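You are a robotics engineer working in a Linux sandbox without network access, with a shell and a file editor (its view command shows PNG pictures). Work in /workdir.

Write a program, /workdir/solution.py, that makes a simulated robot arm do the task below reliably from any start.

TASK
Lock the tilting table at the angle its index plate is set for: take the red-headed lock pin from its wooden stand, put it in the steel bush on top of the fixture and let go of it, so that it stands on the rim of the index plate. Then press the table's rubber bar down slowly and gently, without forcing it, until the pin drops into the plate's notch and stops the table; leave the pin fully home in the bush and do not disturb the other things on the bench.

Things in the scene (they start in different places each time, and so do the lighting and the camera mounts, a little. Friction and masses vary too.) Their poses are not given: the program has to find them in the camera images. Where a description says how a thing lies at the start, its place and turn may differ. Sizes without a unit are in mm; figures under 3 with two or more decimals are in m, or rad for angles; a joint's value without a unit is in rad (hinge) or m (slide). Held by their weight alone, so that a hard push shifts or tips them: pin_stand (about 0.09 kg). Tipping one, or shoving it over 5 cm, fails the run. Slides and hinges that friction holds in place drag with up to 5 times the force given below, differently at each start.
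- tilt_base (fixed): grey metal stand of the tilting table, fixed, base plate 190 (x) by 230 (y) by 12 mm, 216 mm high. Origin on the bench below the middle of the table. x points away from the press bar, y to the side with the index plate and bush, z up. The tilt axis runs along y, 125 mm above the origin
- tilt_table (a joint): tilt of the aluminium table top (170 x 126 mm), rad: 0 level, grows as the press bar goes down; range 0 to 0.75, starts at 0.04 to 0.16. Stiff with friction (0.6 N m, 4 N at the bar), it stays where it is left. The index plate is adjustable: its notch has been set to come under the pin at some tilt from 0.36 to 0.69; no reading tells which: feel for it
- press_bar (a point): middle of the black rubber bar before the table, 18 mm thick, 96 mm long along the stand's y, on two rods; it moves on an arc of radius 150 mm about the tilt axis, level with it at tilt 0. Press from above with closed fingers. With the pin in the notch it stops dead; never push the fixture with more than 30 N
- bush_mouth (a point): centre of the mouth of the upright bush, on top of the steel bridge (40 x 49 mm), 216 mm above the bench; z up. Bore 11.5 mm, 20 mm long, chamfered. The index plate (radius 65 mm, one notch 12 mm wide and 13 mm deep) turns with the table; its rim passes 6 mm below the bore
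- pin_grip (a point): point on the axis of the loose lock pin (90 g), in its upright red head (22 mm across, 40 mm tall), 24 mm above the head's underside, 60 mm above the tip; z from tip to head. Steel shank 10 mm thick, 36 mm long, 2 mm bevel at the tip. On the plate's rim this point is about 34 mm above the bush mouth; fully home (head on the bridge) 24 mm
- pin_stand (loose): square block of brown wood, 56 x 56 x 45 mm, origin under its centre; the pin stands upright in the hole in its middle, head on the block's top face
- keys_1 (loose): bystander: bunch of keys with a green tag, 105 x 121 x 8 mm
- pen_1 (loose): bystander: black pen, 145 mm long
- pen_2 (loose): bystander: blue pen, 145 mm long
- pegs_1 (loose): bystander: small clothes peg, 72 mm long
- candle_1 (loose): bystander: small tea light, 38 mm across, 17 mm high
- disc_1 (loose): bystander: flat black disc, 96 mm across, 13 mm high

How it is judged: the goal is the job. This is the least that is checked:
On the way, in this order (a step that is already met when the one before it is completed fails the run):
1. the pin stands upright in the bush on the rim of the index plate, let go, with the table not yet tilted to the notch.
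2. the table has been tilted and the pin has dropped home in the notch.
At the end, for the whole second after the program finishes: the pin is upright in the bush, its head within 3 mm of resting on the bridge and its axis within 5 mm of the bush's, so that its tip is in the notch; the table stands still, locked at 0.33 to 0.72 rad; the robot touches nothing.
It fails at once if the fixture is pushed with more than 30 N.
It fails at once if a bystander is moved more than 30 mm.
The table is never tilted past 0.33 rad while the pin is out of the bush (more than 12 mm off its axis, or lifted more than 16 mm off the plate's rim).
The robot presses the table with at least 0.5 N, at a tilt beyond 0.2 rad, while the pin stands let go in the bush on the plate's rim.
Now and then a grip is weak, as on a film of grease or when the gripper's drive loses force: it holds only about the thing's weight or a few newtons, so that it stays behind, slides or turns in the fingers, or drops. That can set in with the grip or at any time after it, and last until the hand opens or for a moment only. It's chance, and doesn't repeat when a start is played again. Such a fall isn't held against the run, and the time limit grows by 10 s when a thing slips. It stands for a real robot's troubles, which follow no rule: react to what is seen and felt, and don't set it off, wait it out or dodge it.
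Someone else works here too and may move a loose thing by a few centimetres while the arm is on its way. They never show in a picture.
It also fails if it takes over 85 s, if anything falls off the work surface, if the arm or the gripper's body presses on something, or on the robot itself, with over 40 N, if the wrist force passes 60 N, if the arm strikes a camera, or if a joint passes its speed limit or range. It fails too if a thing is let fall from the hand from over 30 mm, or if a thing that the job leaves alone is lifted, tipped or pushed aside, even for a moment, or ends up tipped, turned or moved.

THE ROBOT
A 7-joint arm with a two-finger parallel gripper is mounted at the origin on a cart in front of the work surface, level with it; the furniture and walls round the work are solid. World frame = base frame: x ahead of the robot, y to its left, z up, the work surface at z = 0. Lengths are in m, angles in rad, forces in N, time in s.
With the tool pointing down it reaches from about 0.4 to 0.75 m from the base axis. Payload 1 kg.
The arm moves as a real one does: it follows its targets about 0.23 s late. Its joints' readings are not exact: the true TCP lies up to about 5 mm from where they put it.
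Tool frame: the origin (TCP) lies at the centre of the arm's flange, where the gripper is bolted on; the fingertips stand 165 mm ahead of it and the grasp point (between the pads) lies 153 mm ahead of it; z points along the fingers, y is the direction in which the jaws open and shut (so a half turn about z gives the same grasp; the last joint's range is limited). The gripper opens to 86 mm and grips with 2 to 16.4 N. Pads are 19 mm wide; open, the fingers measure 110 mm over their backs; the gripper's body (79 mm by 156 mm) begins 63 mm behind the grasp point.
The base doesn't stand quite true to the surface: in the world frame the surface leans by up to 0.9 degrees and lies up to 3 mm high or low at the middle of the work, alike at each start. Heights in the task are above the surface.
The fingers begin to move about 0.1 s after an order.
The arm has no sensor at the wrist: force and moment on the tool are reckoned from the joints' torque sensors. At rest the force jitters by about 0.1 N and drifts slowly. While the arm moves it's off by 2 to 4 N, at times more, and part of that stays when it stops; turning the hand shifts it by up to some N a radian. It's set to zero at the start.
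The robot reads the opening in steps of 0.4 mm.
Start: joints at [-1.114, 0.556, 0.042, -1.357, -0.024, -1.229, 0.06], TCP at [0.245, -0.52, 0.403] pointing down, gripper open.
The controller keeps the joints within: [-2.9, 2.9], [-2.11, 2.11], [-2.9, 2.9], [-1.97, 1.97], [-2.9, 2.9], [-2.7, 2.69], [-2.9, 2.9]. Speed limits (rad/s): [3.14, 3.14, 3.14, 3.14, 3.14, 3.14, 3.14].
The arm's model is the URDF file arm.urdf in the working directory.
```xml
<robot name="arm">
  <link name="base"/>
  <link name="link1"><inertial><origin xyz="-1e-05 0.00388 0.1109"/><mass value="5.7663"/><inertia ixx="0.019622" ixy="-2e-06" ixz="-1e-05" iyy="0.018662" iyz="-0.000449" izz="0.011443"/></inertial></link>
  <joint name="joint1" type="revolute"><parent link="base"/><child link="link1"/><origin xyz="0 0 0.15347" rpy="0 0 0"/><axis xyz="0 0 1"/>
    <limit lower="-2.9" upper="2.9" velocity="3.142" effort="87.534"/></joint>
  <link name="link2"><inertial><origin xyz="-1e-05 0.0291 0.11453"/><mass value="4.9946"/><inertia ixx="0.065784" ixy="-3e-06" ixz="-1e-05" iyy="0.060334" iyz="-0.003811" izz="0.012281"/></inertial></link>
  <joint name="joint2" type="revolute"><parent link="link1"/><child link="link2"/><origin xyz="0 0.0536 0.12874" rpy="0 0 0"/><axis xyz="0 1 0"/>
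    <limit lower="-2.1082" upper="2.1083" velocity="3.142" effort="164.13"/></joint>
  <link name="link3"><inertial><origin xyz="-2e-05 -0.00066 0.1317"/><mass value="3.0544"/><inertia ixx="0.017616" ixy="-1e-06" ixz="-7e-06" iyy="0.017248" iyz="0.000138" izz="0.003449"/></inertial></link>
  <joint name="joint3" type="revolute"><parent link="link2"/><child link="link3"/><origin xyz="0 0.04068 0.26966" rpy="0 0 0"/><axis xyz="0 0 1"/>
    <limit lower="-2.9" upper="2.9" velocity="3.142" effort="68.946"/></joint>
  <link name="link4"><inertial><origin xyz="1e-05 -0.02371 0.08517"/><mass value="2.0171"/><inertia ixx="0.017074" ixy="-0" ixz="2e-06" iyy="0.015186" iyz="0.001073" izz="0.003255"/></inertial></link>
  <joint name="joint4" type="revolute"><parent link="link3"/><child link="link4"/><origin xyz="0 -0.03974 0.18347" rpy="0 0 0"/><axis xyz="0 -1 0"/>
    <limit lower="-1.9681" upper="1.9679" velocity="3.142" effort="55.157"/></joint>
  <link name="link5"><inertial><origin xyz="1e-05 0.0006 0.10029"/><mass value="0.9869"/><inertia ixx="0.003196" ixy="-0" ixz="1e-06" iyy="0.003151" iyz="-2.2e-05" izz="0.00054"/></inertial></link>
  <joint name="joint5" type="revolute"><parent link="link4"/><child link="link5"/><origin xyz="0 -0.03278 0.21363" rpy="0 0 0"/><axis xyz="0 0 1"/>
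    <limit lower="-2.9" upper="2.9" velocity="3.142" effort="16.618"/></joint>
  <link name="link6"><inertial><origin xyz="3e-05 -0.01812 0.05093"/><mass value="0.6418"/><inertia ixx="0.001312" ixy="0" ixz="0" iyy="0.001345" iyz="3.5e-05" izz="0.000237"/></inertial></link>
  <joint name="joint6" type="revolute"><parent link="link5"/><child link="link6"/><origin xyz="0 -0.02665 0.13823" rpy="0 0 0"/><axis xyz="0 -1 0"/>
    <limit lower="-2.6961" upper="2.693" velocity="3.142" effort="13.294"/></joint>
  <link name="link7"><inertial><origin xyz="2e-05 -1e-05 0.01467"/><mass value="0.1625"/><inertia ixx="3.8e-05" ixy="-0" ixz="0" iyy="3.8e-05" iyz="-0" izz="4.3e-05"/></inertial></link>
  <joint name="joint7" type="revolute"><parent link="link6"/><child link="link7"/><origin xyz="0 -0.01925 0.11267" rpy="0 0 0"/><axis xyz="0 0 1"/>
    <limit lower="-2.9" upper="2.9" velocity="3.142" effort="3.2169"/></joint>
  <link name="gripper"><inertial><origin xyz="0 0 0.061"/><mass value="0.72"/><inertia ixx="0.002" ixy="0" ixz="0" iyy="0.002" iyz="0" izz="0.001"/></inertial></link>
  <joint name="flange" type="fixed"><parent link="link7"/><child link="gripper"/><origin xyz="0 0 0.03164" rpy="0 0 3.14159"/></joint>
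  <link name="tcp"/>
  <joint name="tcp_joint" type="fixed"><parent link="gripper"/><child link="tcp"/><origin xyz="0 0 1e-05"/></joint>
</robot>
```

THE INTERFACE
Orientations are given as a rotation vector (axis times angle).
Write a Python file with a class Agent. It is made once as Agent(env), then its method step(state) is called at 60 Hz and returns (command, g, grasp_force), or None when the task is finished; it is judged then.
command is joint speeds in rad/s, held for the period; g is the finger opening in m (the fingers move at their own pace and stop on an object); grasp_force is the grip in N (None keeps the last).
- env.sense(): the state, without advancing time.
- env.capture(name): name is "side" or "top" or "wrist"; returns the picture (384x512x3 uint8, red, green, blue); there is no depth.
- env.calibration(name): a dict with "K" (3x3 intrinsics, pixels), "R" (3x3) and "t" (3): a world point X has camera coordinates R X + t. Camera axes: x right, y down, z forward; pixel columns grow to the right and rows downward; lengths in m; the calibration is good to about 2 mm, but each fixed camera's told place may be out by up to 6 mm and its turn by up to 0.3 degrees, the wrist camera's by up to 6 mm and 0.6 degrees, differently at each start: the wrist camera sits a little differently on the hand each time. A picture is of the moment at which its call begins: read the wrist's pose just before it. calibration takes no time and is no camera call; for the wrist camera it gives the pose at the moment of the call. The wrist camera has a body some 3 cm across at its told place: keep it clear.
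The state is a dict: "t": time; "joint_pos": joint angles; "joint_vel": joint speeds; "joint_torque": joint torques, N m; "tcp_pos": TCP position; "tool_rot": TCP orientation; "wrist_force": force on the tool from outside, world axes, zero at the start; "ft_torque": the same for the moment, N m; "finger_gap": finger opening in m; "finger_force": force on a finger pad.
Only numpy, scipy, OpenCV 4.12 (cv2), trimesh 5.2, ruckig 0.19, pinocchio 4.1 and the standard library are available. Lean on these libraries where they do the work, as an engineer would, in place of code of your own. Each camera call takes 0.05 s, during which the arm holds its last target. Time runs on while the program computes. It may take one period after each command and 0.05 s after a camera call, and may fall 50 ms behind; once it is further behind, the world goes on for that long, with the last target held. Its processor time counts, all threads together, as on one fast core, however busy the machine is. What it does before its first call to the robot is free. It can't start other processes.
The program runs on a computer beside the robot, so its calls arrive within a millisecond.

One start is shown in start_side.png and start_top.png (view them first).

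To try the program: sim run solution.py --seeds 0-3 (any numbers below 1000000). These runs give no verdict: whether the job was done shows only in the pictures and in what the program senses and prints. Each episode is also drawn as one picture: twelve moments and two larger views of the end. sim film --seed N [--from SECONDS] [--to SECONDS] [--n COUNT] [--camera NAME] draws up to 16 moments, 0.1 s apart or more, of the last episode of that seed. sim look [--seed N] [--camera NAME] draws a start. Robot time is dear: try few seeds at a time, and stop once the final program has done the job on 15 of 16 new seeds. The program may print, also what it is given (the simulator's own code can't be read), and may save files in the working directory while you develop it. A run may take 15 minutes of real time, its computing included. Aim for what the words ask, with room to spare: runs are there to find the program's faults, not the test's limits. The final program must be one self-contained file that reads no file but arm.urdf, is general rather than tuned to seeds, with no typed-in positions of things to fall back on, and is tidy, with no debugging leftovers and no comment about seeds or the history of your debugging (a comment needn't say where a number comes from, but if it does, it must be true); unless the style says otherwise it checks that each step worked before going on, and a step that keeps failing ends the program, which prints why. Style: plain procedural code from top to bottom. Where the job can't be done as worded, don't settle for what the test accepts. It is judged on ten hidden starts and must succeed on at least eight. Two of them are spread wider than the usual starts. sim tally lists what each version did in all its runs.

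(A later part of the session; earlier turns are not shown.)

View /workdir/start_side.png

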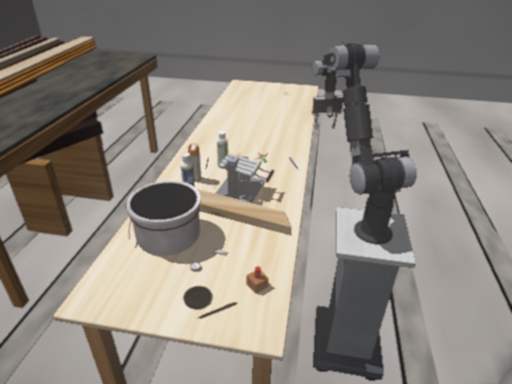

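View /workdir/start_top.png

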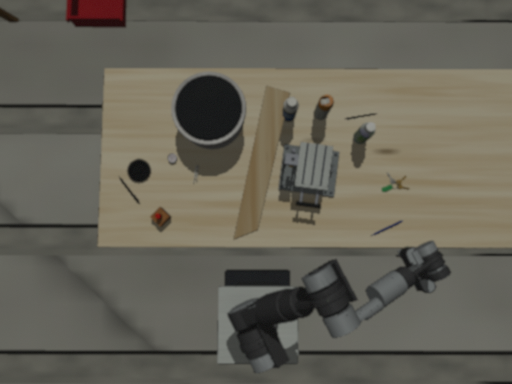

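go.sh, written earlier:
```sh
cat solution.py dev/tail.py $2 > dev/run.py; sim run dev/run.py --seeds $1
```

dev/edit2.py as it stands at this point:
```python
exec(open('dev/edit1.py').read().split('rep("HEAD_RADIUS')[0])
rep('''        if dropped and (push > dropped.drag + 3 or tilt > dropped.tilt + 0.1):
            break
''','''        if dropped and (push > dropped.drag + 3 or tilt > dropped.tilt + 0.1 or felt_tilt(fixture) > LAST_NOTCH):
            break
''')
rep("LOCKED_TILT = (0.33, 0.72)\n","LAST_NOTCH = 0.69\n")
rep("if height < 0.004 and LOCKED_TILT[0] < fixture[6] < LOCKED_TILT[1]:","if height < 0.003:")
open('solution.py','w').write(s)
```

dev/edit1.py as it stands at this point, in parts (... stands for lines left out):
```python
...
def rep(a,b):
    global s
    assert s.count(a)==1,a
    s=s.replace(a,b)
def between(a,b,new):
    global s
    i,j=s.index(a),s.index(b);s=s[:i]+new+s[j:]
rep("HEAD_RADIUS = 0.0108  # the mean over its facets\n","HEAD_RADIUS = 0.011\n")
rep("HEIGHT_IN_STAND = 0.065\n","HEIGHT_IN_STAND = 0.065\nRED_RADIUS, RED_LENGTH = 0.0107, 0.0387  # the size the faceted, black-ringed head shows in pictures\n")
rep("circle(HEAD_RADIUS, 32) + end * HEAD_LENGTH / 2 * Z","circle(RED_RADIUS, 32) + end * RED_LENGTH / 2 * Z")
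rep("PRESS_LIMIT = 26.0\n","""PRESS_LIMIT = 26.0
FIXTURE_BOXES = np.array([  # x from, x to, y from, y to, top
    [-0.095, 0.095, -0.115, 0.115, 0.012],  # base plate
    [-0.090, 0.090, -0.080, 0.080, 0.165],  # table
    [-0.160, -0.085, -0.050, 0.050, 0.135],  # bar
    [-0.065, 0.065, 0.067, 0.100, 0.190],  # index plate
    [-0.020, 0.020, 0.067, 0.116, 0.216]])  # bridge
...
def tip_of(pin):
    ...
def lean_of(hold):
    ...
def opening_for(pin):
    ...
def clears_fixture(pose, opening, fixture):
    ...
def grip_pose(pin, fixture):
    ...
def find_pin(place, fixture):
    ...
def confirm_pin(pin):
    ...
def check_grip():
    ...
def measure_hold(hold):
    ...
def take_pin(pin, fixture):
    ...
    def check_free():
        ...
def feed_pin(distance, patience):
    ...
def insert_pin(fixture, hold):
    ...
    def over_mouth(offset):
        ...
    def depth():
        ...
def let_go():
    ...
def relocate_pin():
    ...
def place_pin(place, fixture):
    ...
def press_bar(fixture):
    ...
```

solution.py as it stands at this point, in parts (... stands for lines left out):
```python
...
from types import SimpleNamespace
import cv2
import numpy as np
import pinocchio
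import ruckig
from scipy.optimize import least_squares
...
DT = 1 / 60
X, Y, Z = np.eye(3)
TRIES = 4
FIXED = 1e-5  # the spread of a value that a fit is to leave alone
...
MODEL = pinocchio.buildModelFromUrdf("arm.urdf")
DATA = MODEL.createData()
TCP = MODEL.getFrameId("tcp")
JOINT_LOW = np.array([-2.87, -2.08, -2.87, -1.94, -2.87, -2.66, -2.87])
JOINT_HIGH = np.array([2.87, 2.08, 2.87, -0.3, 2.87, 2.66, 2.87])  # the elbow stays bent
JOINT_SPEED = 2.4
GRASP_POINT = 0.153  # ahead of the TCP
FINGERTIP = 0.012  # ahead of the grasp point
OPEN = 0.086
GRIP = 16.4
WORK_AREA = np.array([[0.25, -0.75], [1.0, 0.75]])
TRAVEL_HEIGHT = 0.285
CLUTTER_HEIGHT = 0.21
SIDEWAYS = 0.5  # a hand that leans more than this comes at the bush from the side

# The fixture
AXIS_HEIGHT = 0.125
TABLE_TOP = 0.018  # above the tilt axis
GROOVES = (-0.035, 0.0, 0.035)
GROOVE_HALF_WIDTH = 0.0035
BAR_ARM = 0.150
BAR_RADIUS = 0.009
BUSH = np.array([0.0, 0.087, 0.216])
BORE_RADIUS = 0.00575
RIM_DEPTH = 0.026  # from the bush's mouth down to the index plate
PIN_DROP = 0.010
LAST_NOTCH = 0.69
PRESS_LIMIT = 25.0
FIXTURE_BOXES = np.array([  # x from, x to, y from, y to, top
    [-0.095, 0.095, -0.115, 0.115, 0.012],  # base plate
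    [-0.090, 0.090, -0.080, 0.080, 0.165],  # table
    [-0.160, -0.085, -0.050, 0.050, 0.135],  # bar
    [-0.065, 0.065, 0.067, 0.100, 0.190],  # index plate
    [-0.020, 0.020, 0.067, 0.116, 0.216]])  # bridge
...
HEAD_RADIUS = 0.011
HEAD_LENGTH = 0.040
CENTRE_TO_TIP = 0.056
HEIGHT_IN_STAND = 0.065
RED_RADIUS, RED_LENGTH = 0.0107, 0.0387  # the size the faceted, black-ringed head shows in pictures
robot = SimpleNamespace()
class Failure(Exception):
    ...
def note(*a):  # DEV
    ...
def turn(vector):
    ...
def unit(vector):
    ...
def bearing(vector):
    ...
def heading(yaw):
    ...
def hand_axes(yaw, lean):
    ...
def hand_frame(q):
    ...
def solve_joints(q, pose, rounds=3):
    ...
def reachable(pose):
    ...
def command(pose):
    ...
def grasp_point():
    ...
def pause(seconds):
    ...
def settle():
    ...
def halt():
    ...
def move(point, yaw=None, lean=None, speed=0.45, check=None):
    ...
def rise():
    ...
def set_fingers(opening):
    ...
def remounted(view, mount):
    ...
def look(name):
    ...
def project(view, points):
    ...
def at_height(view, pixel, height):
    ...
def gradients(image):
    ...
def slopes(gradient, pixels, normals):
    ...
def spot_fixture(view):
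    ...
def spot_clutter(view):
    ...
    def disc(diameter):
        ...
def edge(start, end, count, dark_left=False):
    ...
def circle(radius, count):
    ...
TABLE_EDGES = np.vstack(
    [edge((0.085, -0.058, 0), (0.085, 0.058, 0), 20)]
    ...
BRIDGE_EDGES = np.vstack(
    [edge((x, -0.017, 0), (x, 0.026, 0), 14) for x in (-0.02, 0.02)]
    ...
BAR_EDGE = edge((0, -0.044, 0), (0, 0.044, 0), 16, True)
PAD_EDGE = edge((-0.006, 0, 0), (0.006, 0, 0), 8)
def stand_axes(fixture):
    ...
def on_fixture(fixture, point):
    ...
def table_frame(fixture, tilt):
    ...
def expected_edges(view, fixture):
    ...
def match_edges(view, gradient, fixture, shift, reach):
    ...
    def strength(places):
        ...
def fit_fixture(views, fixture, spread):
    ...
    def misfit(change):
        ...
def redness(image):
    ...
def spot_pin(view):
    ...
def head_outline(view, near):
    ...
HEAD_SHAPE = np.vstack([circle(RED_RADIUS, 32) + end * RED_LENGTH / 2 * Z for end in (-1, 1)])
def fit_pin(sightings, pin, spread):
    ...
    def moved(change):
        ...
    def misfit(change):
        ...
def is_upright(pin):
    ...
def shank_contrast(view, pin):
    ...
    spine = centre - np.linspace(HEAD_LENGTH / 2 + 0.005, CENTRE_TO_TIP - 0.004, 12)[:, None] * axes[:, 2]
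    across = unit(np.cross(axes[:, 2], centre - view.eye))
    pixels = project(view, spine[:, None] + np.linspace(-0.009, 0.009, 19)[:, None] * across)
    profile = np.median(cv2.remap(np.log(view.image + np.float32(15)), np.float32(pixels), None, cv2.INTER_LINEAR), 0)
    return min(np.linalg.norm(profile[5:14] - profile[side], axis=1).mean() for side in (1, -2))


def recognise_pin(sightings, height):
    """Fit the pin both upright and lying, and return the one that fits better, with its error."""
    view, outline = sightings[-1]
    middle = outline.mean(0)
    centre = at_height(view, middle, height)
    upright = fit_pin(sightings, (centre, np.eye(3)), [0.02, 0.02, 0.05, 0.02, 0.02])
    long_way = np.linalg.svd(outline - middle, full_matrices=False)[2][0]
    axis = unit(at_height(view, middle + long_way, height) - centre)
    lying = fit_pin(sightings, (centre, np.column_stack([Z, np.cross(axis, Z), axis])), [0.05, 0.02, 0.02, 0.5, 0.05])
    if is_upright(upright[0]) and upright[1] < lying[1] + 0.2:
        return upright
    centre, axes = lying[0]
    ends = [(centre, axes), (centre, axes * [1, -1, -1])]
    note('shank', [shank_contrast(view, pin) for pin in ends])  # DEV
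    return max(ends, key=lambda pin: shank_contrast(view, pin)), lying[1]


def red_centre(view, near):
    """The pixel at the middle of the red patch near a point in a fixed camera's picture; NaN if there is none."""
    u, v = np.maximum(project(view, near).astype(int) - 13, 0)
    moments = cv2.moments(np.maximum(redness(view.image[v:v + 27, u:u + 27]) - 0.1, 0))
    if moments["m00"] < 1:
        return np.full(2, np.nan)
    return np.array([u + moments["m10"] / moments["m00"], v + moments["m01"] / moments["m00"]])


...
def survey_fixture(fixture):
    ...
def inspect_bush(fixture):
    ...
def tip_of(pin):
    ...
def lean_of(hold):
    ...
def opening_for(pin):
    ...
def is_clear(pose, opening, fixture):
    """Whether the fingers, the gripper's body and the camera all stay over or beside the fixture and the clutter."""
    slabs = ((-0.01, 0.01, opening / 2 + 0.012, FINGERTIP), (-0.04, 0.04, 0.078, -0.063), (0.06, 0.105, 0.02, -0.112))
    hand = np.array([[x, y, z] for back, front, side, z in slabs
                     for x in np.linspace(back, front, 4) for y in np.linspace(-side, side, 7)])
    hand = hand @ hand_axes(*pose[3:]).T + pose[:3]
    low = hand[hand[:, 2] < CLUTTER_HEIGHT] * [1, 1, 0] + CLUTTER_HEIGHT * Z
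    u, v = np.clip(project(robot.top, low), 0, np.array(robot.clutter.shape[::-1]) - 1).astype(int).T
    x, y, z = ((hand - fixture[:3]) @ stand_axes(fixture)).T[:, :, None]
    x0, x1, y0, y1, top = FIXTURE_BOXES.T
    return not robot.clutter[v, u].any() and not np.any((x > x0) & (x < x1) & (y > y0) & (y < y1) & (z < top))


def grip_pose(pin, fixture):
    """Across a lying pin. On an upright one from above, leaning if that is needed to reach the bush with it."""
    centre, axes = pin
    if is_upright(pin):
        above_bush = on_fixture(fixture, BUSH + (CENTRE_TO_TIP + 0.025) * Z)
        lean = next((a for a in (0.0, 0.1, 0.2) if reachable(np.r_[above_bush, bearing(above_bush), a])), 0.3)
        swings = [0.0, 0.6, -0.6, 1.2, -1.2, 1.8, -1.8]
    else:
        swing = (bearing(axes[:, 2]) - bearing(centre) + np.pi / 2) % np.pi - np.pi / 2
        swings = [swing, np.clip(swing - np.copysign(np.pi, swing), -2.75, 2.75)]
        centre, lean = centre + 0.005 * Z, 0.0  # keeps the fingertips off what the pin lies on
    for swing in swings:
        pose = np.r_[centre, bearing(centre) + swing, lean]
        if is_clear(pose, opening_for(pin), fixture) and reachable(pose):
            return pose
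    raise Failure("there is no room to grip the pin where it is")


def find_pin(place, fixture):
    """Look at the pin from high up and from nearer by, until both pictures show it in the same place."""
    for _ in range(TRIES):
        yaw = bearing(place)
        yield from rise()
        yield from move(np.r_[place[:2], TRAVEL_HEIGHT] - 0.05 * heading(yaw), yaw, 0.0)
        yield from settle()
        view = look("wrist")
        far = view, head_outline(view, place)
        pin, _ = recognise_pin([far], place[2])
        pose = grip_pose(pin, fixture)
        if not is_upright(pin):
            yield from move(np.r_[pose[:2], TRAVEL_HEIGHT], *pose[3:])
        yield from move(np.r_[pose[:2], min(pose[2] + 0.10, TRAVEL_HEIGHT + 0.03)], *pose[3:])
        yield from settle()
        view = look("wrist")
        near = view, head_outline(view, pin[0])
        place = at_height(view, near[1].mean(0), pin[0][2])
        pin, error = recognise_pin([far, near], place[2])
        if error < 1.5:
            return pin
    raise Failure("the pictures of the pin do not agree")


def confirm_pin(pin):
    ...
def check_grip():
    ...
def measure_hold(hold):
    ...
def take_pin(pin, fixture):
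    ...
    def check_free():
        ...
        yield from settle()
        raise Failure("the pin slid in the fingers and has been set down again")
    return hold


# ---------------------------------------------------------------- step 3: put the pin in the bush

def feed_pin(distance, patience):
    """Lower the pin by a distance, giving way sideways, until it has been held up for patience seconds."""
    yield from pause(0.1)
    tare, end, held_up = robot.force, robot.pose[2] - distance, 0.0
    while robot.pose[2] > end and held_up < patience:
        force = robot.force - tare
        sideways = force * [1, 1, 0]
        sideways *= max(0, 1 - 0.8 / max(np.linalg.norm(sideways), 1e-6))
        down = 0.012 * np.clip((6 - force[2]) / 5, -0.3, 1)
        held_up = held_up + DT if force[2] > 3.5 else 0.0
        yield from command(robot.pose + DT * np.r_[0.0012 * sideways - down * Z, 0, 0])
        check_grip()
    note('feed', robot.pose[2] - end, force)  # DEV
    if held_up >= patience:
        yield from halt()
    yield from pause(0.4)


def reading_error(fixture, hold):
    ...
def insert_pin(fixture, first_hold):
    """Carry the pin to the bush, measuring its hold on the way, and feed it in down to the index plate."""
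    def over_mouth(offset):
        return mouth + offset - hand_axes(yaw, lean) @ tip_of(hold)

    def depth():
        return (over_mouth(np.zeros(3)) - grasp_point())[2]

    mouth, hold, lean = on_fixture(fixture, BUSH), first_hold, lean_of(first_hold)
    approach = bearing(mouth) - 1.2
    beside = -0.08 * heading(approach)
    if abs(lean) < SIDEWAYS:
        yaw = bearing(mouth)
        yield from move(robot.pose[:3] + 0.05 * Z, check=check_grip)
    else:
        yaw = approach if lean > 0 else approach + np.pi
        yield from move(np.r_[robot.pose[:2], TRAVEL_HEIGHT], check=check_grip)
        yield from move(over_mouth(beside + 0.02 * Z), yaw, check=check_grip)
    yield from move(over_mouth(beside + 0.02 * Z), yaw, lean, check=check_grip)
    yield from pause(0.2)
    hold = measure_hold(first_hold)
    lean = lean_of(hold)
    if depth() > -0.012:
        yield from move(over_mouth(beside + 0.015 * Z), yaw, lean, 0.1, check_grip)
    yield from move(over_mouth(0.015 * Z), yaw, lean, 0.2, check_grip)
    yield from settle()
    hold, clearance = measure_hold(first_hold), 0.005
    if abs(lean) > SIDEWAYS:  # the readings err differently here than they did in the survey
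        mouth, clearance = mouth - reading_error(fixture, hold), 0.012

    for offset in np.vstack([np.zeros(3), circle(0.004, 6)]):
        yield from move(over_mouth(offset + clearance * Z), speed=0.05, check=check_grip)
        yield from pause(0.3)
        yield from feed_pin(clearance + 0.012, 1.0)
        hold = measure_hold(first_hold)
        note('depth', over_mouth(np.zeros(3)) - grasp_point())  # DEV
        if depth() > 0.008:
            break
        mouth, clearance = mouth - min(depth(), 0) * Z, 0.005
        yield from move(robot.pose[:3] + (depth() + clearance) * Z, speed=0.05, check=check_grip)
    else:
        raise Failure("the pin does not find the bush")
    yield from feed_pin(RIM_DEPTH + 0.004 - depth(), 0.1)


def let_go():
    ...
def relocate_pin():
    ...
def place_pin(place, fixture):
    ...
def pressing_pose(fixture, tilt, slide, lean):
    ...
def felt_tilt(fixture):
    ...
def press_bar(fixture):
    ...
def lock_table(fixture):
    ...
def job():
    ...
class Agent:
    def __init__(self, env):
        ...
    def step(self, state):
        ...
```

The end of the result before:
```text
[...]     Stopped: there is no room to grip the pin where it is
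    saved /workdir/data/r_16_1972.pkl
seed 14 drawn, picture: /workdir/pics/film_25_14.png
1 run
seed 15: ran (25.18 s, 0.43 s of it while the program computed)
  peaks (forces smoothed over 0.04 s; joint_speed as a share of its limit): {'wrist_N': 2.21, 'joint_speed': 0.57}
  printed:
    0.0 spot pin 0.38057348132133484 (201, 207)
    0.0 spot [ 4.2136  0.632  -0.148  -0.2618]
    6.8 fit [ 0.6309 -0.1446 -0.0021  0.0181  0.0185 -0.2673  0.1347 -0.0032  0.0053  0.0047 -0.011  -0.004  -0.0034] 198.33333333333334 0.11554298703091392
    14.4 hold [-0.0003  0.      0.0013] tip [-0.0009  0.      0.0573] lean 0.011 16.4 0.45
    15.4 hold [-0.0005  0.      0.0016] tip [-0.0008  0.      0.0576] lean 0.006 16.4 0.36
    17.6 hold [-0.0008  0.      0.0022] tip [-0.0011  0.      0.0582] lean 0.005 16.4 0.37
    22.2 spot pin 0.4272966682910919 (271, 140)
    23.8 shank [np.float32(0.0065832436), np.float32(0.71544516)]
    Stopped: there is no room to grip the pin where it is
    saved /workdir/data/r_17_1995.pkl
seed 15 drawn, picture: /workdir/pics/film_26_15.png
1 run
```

```bash
cd /workdir; cat > dev/t11.py <<'E'
import sys,glob,pickle,numpy as np,cv2
rows=[]
for k in sys.argv[1:]:
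    L,P=pickle.load(open(glob.glob(f'data/r_{k}_*')[0],'rb'))
    top=[v for n,t,v in P if n=='top'][-1]['image'];w=[v for n,t,v in P if n=='wrist']
    rows.append(np.hstack([cv2.resize(top[70:262,120:376],(512,384),interpolation=cv2.INTER_CUBIC),w[-2]['image'],w[-1]['image']]))
cv2.imwrite('pics/a.png',np.vstack(rows)[:,:,::-1])
E
python3 dev/t11.py 15 16 17
```

View /workdir/pics/a.png

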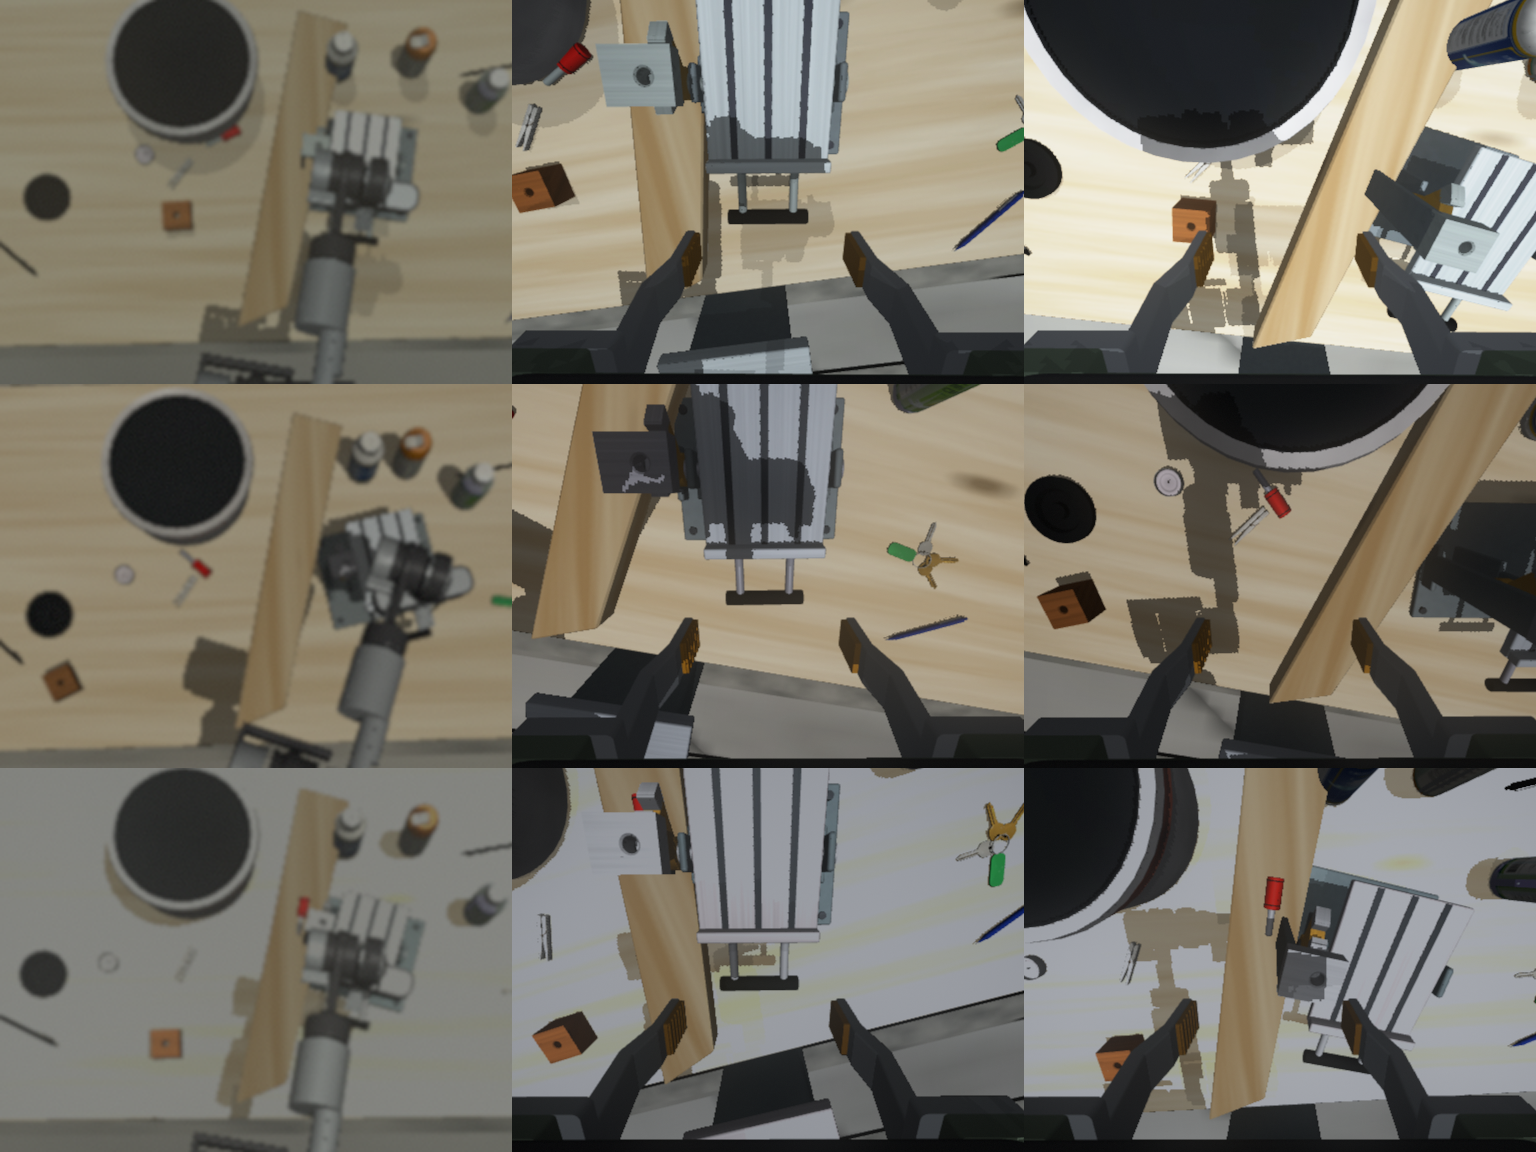

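```bash
cd /workdir; cat > dev/edit5.py <<'E'
exec(open('dev/edit1.py').read().split('rep("HEAD_RADIUS')[0])
between("def grip_pose","def find_pin",'''def grip_pose(pin, fixture):
    """The first clear and reachable one of the ways to grip the head.

    An upright pin is gripped from above, leaning if that is needed to reach the bush with it.
    A lying one is gripped across, from above or with the hand leaning towards the head's end.
    """
    centre, axes = pin
    outward = bearing(centre)
    if is_upright(pin):
        above_bush = on_fixture(fixture, BUSH + (CENTRE_TO_TIP + 0.025) * Z)
        lean = next((a for a in (0.0, 0.1, 0.2) if reachable(np.r_[above_bush, bearing(above_bush), a])), 0.3)
        poses = [np.r_[centre, outward + swing, lean] for swing in (0.0, 0.6, -0.6, 1.2, -1.2, 1.8, -1.8)]
    else:
        swing = (bearing(axes[:, 2]) - outward + np.pi / 2) % np.pi - np.pi / 2
        yaws = outward + np.clip([swing, swing - np.copysign(np.pi, swing)], -2.75, 2.75)
        raised = centre + 0.005 * Z  # keeps the fingertips off what the pin lies on
        poses = [np.r_[raised, yaw, -lean * np.sign(heading(yaw) @ axes[:, 2])]
                 for lean in (0.0, 0.35, 0.65) for yaw in yaws]
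    for pose in poses:
        if is_clear(pose, opening_for(pin), fixture) and reachable(pose):
            return pose
    raise Failure("there is no room to grip the pin where it is")


''')
between("    slabs = (","    hand = hand @",'''    hand = np.array([[x, y, z] for back, front, side, z in ((-0.01, 0.01, opening / 2 + 0.012, FINGERTIP), *HAND_SLICES)
                     for x in np.linspace(back, front, 4) for y in np.linspace(-side, side, 7)])
''')
rep("WORK_AREA =","""HAND_SLICES = (  # x from, x to, half width in y, z from the grasp point
    (-0.040, 0.040, 0.078, -0.063),  # front of the gripper's body
    (-0.045, 0.045, 0.060, -0.150),  # flange
    (0.060, 0.105, 0.020, -0.112))  # camera
WORK_AREA =""")
rep("yield from move(over_mouth(beside + 0.02 * Z), yaw, check=check_grip)","yield from move(over_mouth(beside + 0.02 * Z), yaw, 0.0, check=check_grip)")
open('solution.py','w').write(s)
E
python3 dev/edit5.py
for p in "14 1.9" "15 2.6"; do set -- $p; (echo "DELAY=$2"; cat dev/drop.py) > dev/d.py; sh dev/go.sh $1 dev/d.py | grep -v " head "; done
```

```text
seed 14: ran (71.96 s, 0.57 s of it while the program computed)
  peaks (forces smoothed over 0.04 s; joint_speed as a share of its limit): {'wrist_N': 8.46, 'joint_speed': 0.59}
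  printed:
    0.0 spot pin 0.6182156801223755 (148, 218)
    0.0 spot [ 5.2311  0.644  -0.196   0.2094]
    6.6 fit [ 0.6444 -0.1954 -0.0027  0.0136  0.0099  0.2203  0.1226  0.0021 -0.0013  0.003   0.001  -0.0032 -0.0052] 209.33333333333334 0.10694660378302548
    14.3 hold [ 0.0014  0.     -0.0007] tip [0.     0.     0.0552] lean 0.025 16.4 0.38
    15.3 hold [0.0014 0.     0.0236] tip [0.0005 0.     0.0796] lean 0.016 5.6 0.47
    Taking the pin: the pin slid in the fingers and has been set down again
    24.3 hold [ 0.0014  0.     -0.0007] tip [0.     0.     0.0553] lean 0.025 16.4 0.4
    25.3 hold [ 0.0013  0.     -0.0005] tip [0.     0.     0.0555] lean 0.022 16.4 0.44
    30.9 spot pin 0.5543516278266907 (187, 188)
    33.5 shank [np.float32(0.29945272), np.float32(0.004697444)]
    36.0 shank [np.float32(0.3789781), np.float32(0.0036983017)]
    38.8 hold [0.0012 0.     0.0047] tip [0.0571 0.     0.0017] lean -1.625 16.4 0.47
    39.9 hold [0.0017 0.     0.0047] tip [0.0576 0.     0.0017] lean -1.624 16.4 0.36
    44.9 hold [0.0014 0.     0.0059] tip [0.0573 0.     0.0032] lean -1.62 16.4 0.71
    46.3 hold [0.0014 0.     0.0059] tip [0.0573 0.     0.0032] lean -1.62 16.4 0.68
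    46.3 fit [ 0.6434 -0.1932 -0.0027  0.0136  0.0099  0.2203  0.1226  0.      0.      0.      0.     -0.     -0.    ] 229.0 0.3154104152468287
    46.3 reading error [-0.0015  0.0024  0.    ]
    49.6 feed 0.010369108582328812 [-0.4889  1.3654  7.8807]
    50.0 hold [0.0011 0.     0.0062] tip [0.0571 0.     0.0035] lean -1.619 16.4 0.64
    50.0 depth [-0.0007 -0.0001 -0.0013]
    52.9 feed 0.008894567385733076 [-0.4854  2.2191  7.9019]
    53.4 hold [0.0013 0.     0.006 ] tip [0.0572 0.     0.0032] lean -1.621 16.4 0.7
    53.4 depth [-0.0041 -0.0004  0.0001]
    56.2 feed 0.00934955707113766 [-0.594   1.1222  7.7891]
    56.7 hold [0.0012 0.     0.006 ] tip [0.0571 0.     0.0032] lean -1.621 16.4 0.85
    56.7 depth [-0.0017 -0.0049  0.0002]
    59.5 feed 0.009550999568953833 [0.3199 1.7692 7.8907]
    59.9 hold [0.0011 0.     0.0062] tip [0.057  0.     0.0034] lean -1.62 16.4 0.71
    59.9 depth [ 0.0019 -0.0043 -0.0001]
    62.8 feed 0.00987275642230423 [-0.2056  1.4349  8.9449]
    63.2 hold [0.0011 0.     0.0062] tip [0.057  0.     0.0034] lean -1.621 16.4 0.77
    63.2 depth [ 0.0039 -0.0006 -0.    ]
    66.1 feed 0.009064310994118363 [-0.8492  2.3613  7.4739]
    66.5 hold [0.0012 0.     0.0061] tip [0.0571 0.     0.0033] lean -1.621 16.4 0.72
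    66.5 depth [0.0017 0.0028 0.0001]
    69.4 feed 0.009171344481523014 [-0.666   1.0303  8.0844]
    69.8 hold [0.0013 0.     0.006 ] tip [0.0572 0.     0.0032] lean -1.621 16.4 0.65
    69.8 depth [-0.0022  0.0034  0.0003]
    Inserting the pin: the pin does not find the bush
    Stopped: the pin is still in the hand and cannot be put in the bush
    saved /workdir/data/r_18_2060.pkl
seed 14 drawn, picture: /workdir/pics/film_27_14.png
1 run
seed 15: ran (64.14 s, 0.57 s of it while the program computed)
  peaks (forces smoothed over 0.04 s; joint_speed as a share of its limit): {'wrist_N': 8.79, 'joint_speed': 0.62}
  printed:
    0.0 spot pin 0.38057348132133484 (201, 207)
    0.0 spot [ 4.2136  0.632  -0.148  -0.2618]
    6.8 fit [ 0.6309 -0.1446 -0.0021  0.0181  0.0185 -0.2673  0.1347 -0.0032  0.0053  0.0047 -0.011  -0.004  -0.0034] 198.33333333333334 0.11554298703091392
    14.4 hold [0.0002 0.     0.0008] tip [-0.0006  0.      0.0568] lean 0.015 16.4 0.47
    15.4 hold [0.0001 0.     0.001 ] tip [-0.0003  0.      0.057 ] lean 0.008 16.4 0.39
    17.6 hold [-0.0004  0.      0.0019] tip [-0.0008  0.      0.0579] lean 0.007 16.4 0.36
    22.1 spot pin 0.448898047208786 (182, 197)
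    24.5 shank [np.float32(0.21298751), np.float32(0.002113962)]
    27.6 shank [np.float32(0.25602615), np.float32(0.0057544573)]
    30.6 hold [-0.0006  0.      0.0057] tip [0.0551 0.     0.0122] lean -1.455 16.3 0.59
    31.6 hold [-0.0005  0.      0.0056] tip [0.0551 0.     0.012 ] lean -1.457 16.3 0.68
    37.1 hold [-0.0005  0.      0.0056] tip [0.0552 0.     0.0118] lean -1.46 16.3 0.73
    38.5 hold [-0.0006  0.      0.0057] tip [0.0551 0.     0.0119] lean -1.46 16.3 0.71
    38.5 fit [ 0.6313 -0.1445 -0.0021  0.0181  0.0185 -0.2673  0.1347  0.     -0.      0.     -0.      0.      0.    ] 217.0 0.297835115379704
    38.5 reading error [-0.001   0.0014  0.    ]
    41.6 feed 0.012311465740269867 [-0.8112  0.1048  7.6257]
    42.1 hold [-0.001   0.      0.0062] tip [0.0546 0.     0.0124] lean -1.46 16.4 0.81
    42.1 depth [-0.0007  0.0018 -0.0038]
    45.0 feed 0.009037121424174788 [-0.0422  0.9345  7.6394]
    45.4 hold [-0.001   0.      0.0062] tip [0.0546 0.     0.0124] lean -1.46 16.4 0.81
    45.4 depth [-0.0043  0.0001 -0.0001]
    48.3 feed 0.00880366758399631 [-0.8687  1.0331  7.5264]
    48.7 hold [-0.0009  0.      0.006 ] tip [0.0548 0.     0.0122] lean -1.46 16.4 0.73
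    48.7 depth [-0.0019 -0.0039  0.0001]
    51.6 feed 0.008976105882103458 [-1.1479  0.2742  7.9831]
    52.0 hold [-0.0011  0.      0.0062] tip [0.0546 0.     0.0124] lean -1.46 16.4 0.77
    52.0 depth [ 0.0019 -0.0025 -0.0001]
    54.9 feed 0.009060493493226851 [-1.1981  0.3788  9.063 ]
    55.3 hold [-0.0009  0.      0.006 ] tip [0.0547 0.     0.0122] lean -1.46 16.4 0.73
    55.3 depth [ 0.0036 -0.0001  0.0001]
    58.3 feed 0.00870406533996243 [-1.156   1.5047  8.0556]
    58.7 hold [-0.0011  0.      0.0062] tip [0.0546 0.     0.0124] lean -1.46 16.4 0.79
    58.7 depth [0.0013 0.0039 0.0002]
    61.6 feed 0.008612592533690733 [-0.469   0.6994  7.8129]
    62.0 hold [-0.0009  0.      0.0061] tip [0.0547 0.     0.0123] lean -1.46 16.4 0.75
    62.0 depth [-0.0023  0.0034  0.0005]
    Inserting the pin: the pin does not find the bush
    Stopped: the pin is still in the hand and cannot be put in the bush
    saved /workdir/data/r_19_2098.pkl
seed 15 drawn, picture: /workdir/pics/film_28_15.png
1 run
```

```bash
cd /workdir; cat > dev/t12.py <<'E'
import sys,glob,pickle,numpy as np,cv2
rows=[]
for k,ts in((18,(33.5,36,38.8,46.3,50.0)),(19,(24.5,27.6,30.6,38.5,42.1))):
    L,P=pickle.load(open(glob.glob(f'data/r_{k}_*')[0],'rb'))
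    top=[v for n,t,v in P if n=='top'][-1]['image'];w=[(t,v) for n,t,v in P if n=='wrist']
    ims=[min(w,key=lambda a:abs(a[0]-t))[1]['image'] for t in ts]+[cv2.resize(top[110:206,220:348],(512,384),interpolation=cv2.INTER_CUBIC)]
    rows+=[np.hstack(ims[:3]),np.hstack(ims[3:])]
cv2.imwrite('pics/a.png',np.vstack(rows)[:,:,::-1])
E
python3 dev/t12.py
```

View /workdir/pics/a.png

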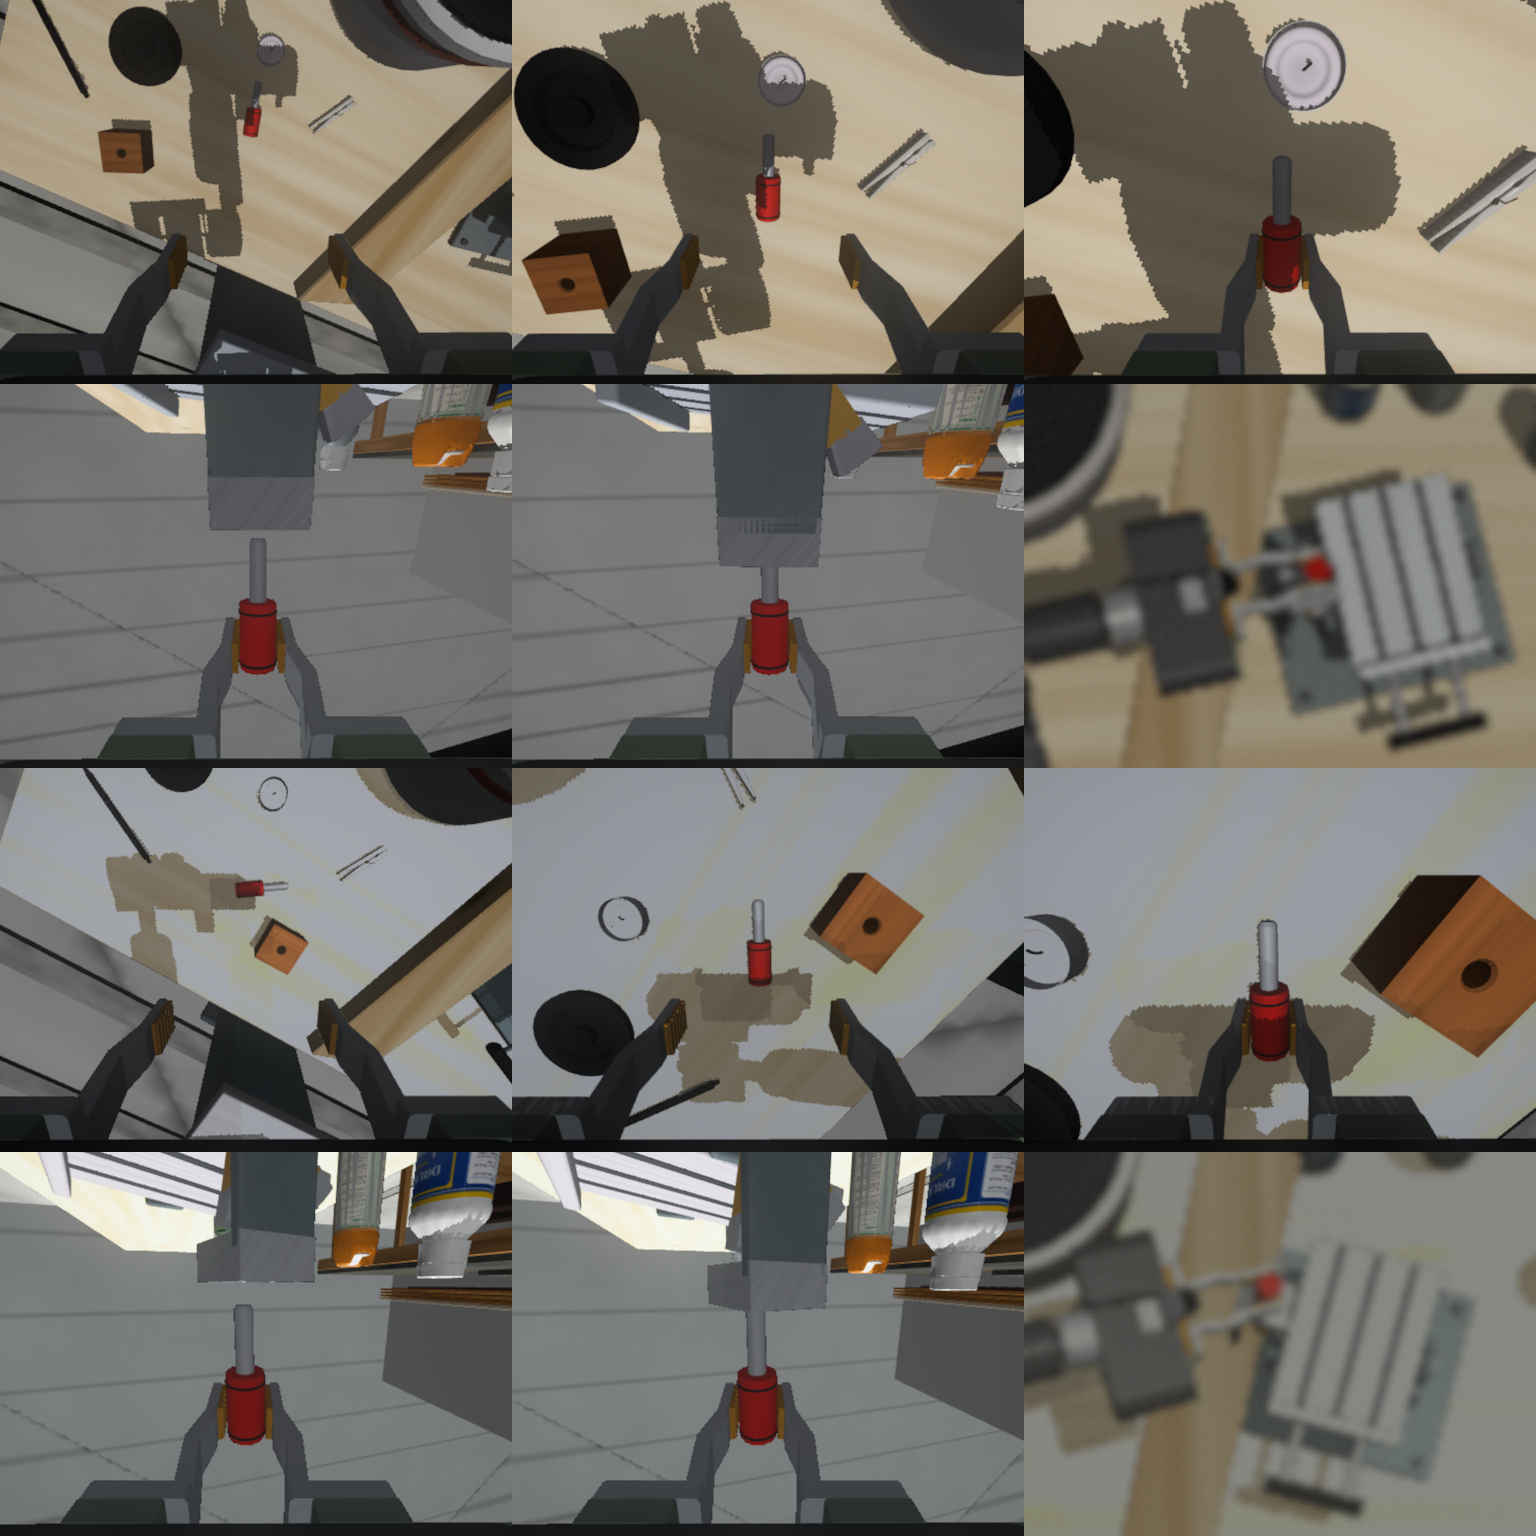

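```bash
cd /workdir; cat > dev/edit6.py <<'E'
exec(open('dev/edit1.py').read().split('rep("HEAD_RADIUS')[0])
between("def recognise_pin","def red_centre",'''def recognise_pin(sightings, height):
    """Fit the pin upright, lying flat and propped up, and return the plainest that fits, with its error."""
    view, outline = sightings[-1]
    middle = outline.mean(0)
    centre = at_height(view, middle, height)
    long_way = np.linalg.svd(outline - middle, full_matrices=False)[2][0]
    axis = unit(at_height(view, middle + long_way, height) - centre)
    upright = fit_pin(sightings, (centre, np.eye(3)), [0.02, 0.02, 0.05, 0.02, 0.02])
    flat = fit_pin(sightings, (centre, np.column_stack([Z, np.cross(axis, Z), axis])), [0.05, 0.02, 0.02, 0.5, FIXED])
    if is_upright(upright[0]) and upright[1] < flat[1] + 0.2:
        return upright
    propped = fit_pin(sightings, flat[0], [0.05, 0.02, 0.02, 0.5, 0.1])
    (centre, axes), error = propped if propped[1] < flat[1] - 0.3 else flat
    note('lying', flat[1], propped[1], propped[0][1][2, 2], [shank_contrast(view, pin) for pin in [(centre, axes), (centre, axes * [1, -1, -1])]])  # DEV
    return max([(centre, axes), (centre, axes * [1, -1, -1])], key=lambda pin: shank_contrast(view, pin)), error


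''')
rep('''    for offset in np.vstack([np.zeros(3), circle(0.004, 6)]):
        yield from move(over_mouth(offset + clearance * Z), speed=0.05, check=check_grip)
''','''    for along, across in SEARCH:
        offset = along * heading(yaw) + across * heading(yaw + np.pi / 2)
        yield from move(over_mouth(offset + clearance * Z), speed=0.05, check=check_grip)
''')
rep("feed_pin(clearance + 0.012, 1.0)","feed_pin(clearance + 0.012, 0.7)")
rep("mouth - min(depth(), 0) * Z, 0.005","mouth - min(depth(), 0) * Z, 0.004")
rep("def feed_pin",'''SEARCH = 0.0035 * np.array([(0, 0), (1, 0), (-1, 0), (0, 1), (0, -1), (2, 0), (-2, 0), (1, 1), (-1, -1), (1, -1), (-1, 1)])


def feed_pin''')
open('solution.py','w').write(s)
E
python3 dev/edit6.py
for p in "14 1.9" "15 2.6" "16 1.0"; do set -- $p; (echo "DELAY=$2"; cat dev/drop.py) > dev/d.py; sh dev/go.sh $1 dev/d.py | grep -v " head "; done
```

```text
seed 14: ran (66.97 s, 0.72 s of it while the program computed)
  peaks (forces smoothed over 0.04 s; joint_speed as a share of its limit): {'wrist_N': 10.7, 'joint_speed': 0.61}
  printed:
    0.0 spot pin 0.6182156801223755 (148, 218)
    0.0 spot [ 5.2311  0.644  -0.196   0.2094]
    6.6 fit [ 0.6444 -0.1954 -0.0027  0.0136  0.0099  0.2203  0.1226  0.0021 -0.0013  0.003   0.001  -0.0032 -0.0052] 209.33333333333334 0.10694660378302548
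    14.3 hold [ 0.001   0.     -0.0004] tip [-0.0005  0.      0.0556] lean 0.026 16.4 0.39
    15.2 hold [ 0.0009  0.     -0.0002] tip [-0.0003  0.      0.0558] lean 0.022 16.4 0.34
    20.9 spot pin 0.5659851431846619 (224, 182)
    23.6 lying 0.409889512075597 0.10558005200932717 -0.16479701705868952 [np.float32(0.014765231), np.float32(0.3971951)]
    26.6 lying 0.5037880708745434 0.4119512170124381 -0.06907636671824272 [np.float32(0.008469749), np.float32(0.47359097)]
    29.4 hold [ 0.0004 -0.      0.0055] tip [-0.0555 -0.      0.0058] lean 1.566 16.4 0.37
    30.4 hold [ 0.0007 -0.      0.0077] tip [-0.0553 -0.      0.0082] lean 1.561 16.4 0.47
    35.6 hold [ 0.0008 -0.      0.0073] tip [-0.0552 -0.      0.0081] lean 1.557 16.4 0.6
    37.0 hold [ 0.0006 -0.      0.0077] tip [-0.0554 -0.      0.0085] lean 1.556 16.4 0.58
    37.0 fit [ 0.6434 -0.1932 -0.0027  0.0136  0.0099  0.2203  0.1226  0.      0.      0.      0.     -0.     -0.    ] 229.0 0.3154104152468287
    37.0 reading error [-0.0004  0.0028  0.    ]
    40.2 feed -0.00013149014003482895 [1.9624 1.8427 2.028 ]
    40.6 hold [ 0.0008 -0.      0.0072] tip [-0.0552 -0.      0.0079] lean 1.557 16.4 0.48
    40.6 depth [-0.0003 -0.0011  0.012 ]
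    42.3 feed 0.0007207622625249877 [-0.9293  0.6095  5.245 ]
    48.3 height [ 0.0009 -0.0009  0.0105]
    48.3 lean 0.3
    59.9 dropped 0.5094357418840055 6.355128516344421 9.912924525350107
    62.1 stop 0.5704037418840034 0.5565591690916809 0.0010381332814031865 [1.4129 0.2688 9.4266]
    65.5 height [ 0.0015 -0.0011  0.0029]
    65.5 fit [ 0.6443 -0.1954 -0.0028  0.0134  0.0099  0.2201  0.5658  0.      0.      0.     -0.     -0.      0.    ] 182.0 0.10189897042783554
    Locked at 0.57 rad with the pin home.
    saved /workdir/data/r_20_2164.pkl
seed 14 drawn, picture: /workdir/pics/film_29_14.png
1 run
seed 15: ran (25.18 s, 0.43 s of it while the program computed)
  peaks (forces smoothed over 0.04 s; joint_speed as a share of its limit): {'wrist_N': 2.21, 'joint_speed': 0.57}
  printed:
    0.0 spot pin 0.38057348132133484 (201, 207)
    0.0 spot [ 4.2136  0.632  -0.148  -0.2618]
    6.8 fit [ 0.6309 -0.1446 -0.0021  0.0181  0.0185 -0.2673  0.1347 -0.0032  0.0053  0.0047 -0.011  -0.004  -0.0034] 198.33333333333334 0.11554298703091392
    14.4 hold [-0.0003  0.      0.0013] tip [-0.0009  0.      0.0573] lean 0.011 16.4 0.45
    15.4 hold [-0.0005  0.      0.0016] tip [-0.0008  0.      0.0576] lean 0.006 16.4 0.36
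    17.6 hold [-0.0008  0.      0.0022] tip [-0.0011  0.      0.0582] lean 0.005 16.4 0.37
    22.2 spot pin 0.4272966682910919 (271, 140)
    23.8 lying 0.40139422839809247 0.1193462402164073 -0.14741505524638465 [np.float32(0.006294494), np.float32(0.69931793)]
    Stopped: there is no room to grip the pin where it is
    saved /workdir/data/r_21_2189.pkl
seed 15 drawn, picture: /workdir/pics/film_30_15.png
1 run
seed 16: ran (66.65 s, 0.8 s of it while the program computed)
  peaks (forces smoothed over 0.04 s; joint_speed as a share of its limit): {'wrist_N': 11.14, 'joint_speed': 0.59}
  printed:
    0.0 spot pin 0.5216662287712097 (193, 194)
    0.0 spot [ 5.0048  0.62   -0.2    -0.1047]
    6.6 fit [ 0.6203 -0.1869 -0.0024  0.0181  0.0224 -0.0847  0.1502  0.0016  0.0018  0.0048 -0.0045  0.0025 -0.0006] 205.33333333333334 0.16891700940916893
    14.5 hold [-0.0006 -0.      0.0012] tip [-0.0021 -0.      0.0572] lean 0.027 16.4 0.42
    15.5 hold [-0.0008 -0.      0.0015] tip [-0.002  -0.      0.0575] lean 0.022 16.4 0.32
    20.8 height [-0.0032  0.0002  0.0604]
    20.8 spot pin 0.5727416276931763 (218, 186)
    23.0 lying 0.38549523848096784 0.380440083651331 0.013520090988955754 [np.float32(0.005703996), np.float32(0.4469999)]
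    25.9 lying 0.5829749341688569 0.5455648615696648 0.030427214290786996 [np.float32(0.01371092), np.float32(0.38733733)]
    28.9 hold [-0.0006  0.      0.0057] tip [-0.0566  0.      0.0059] lean 1.566 16.4 0.33
    29.9 hold [-0.0005  0.      0.0056] tip [-0.0565  0.      0.006 ] lean 1.562 16.4 0.44
    34.4 hold [-0.0005  0.      0.0053] tip [-0.0565  0.      0.006 ] lean 1.559 16.4 0.46
    35.7 hold [-0.0005  0.      0.0053] tip [-0.0565  0.      0.006 ] lean 1.559 16.4 0.59
    35.7 fit [ 0.6193 -0.1985 -0.0024  0.0181  0.0224 -0.0847  0.1502 -0.     -0.      0.      0.      0.     -0.    ] 221.0 0.3762423400301773
    35.7 reading error [-0.0011  0.0019  0.    ]
    38.6 feed -0.00019999999999731344 [ 0.5724 -0.4596 -0.7785]
    39.0 hold [-0.0004  0.      0.0051] tip [-0.0564  0.      0.0058] lean 1.558 16.4 0.57
    39.0 depth [-0.0004  0.0001  0.012 ]
    40.7 feed 0.0019002643050828882 [0.0145 1.0519 5.3668]
    46.5 height [-0.0011  0.0001  0.01  ]
    46.5 lean 0.15000000000000002
    61.8 dropped 0.705068189818875 4.559391210656801 9.807321718685278
    61.9 stop 0.7095153009299859 0.6905164850904781 0.001961150587595784 [ 1.1831 -0.3684  4.7547]
    65.1 height [-0.0007  0.      0.0003]
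    65.1 fit [ 0.6205 -0.1869 -0.0027  0.0178  0.0219 -0.084   0.7222 -0.      0.     -0.      0.      0.     -0.    ] 188.0 0.10764279579462246
    Locked at 0.72 rad with the pin home.
    saved /workdir/data/r_22_2202.pkl
seed 16 drawn, picture: /workdir/pics/film_31_16.png
1 run
```

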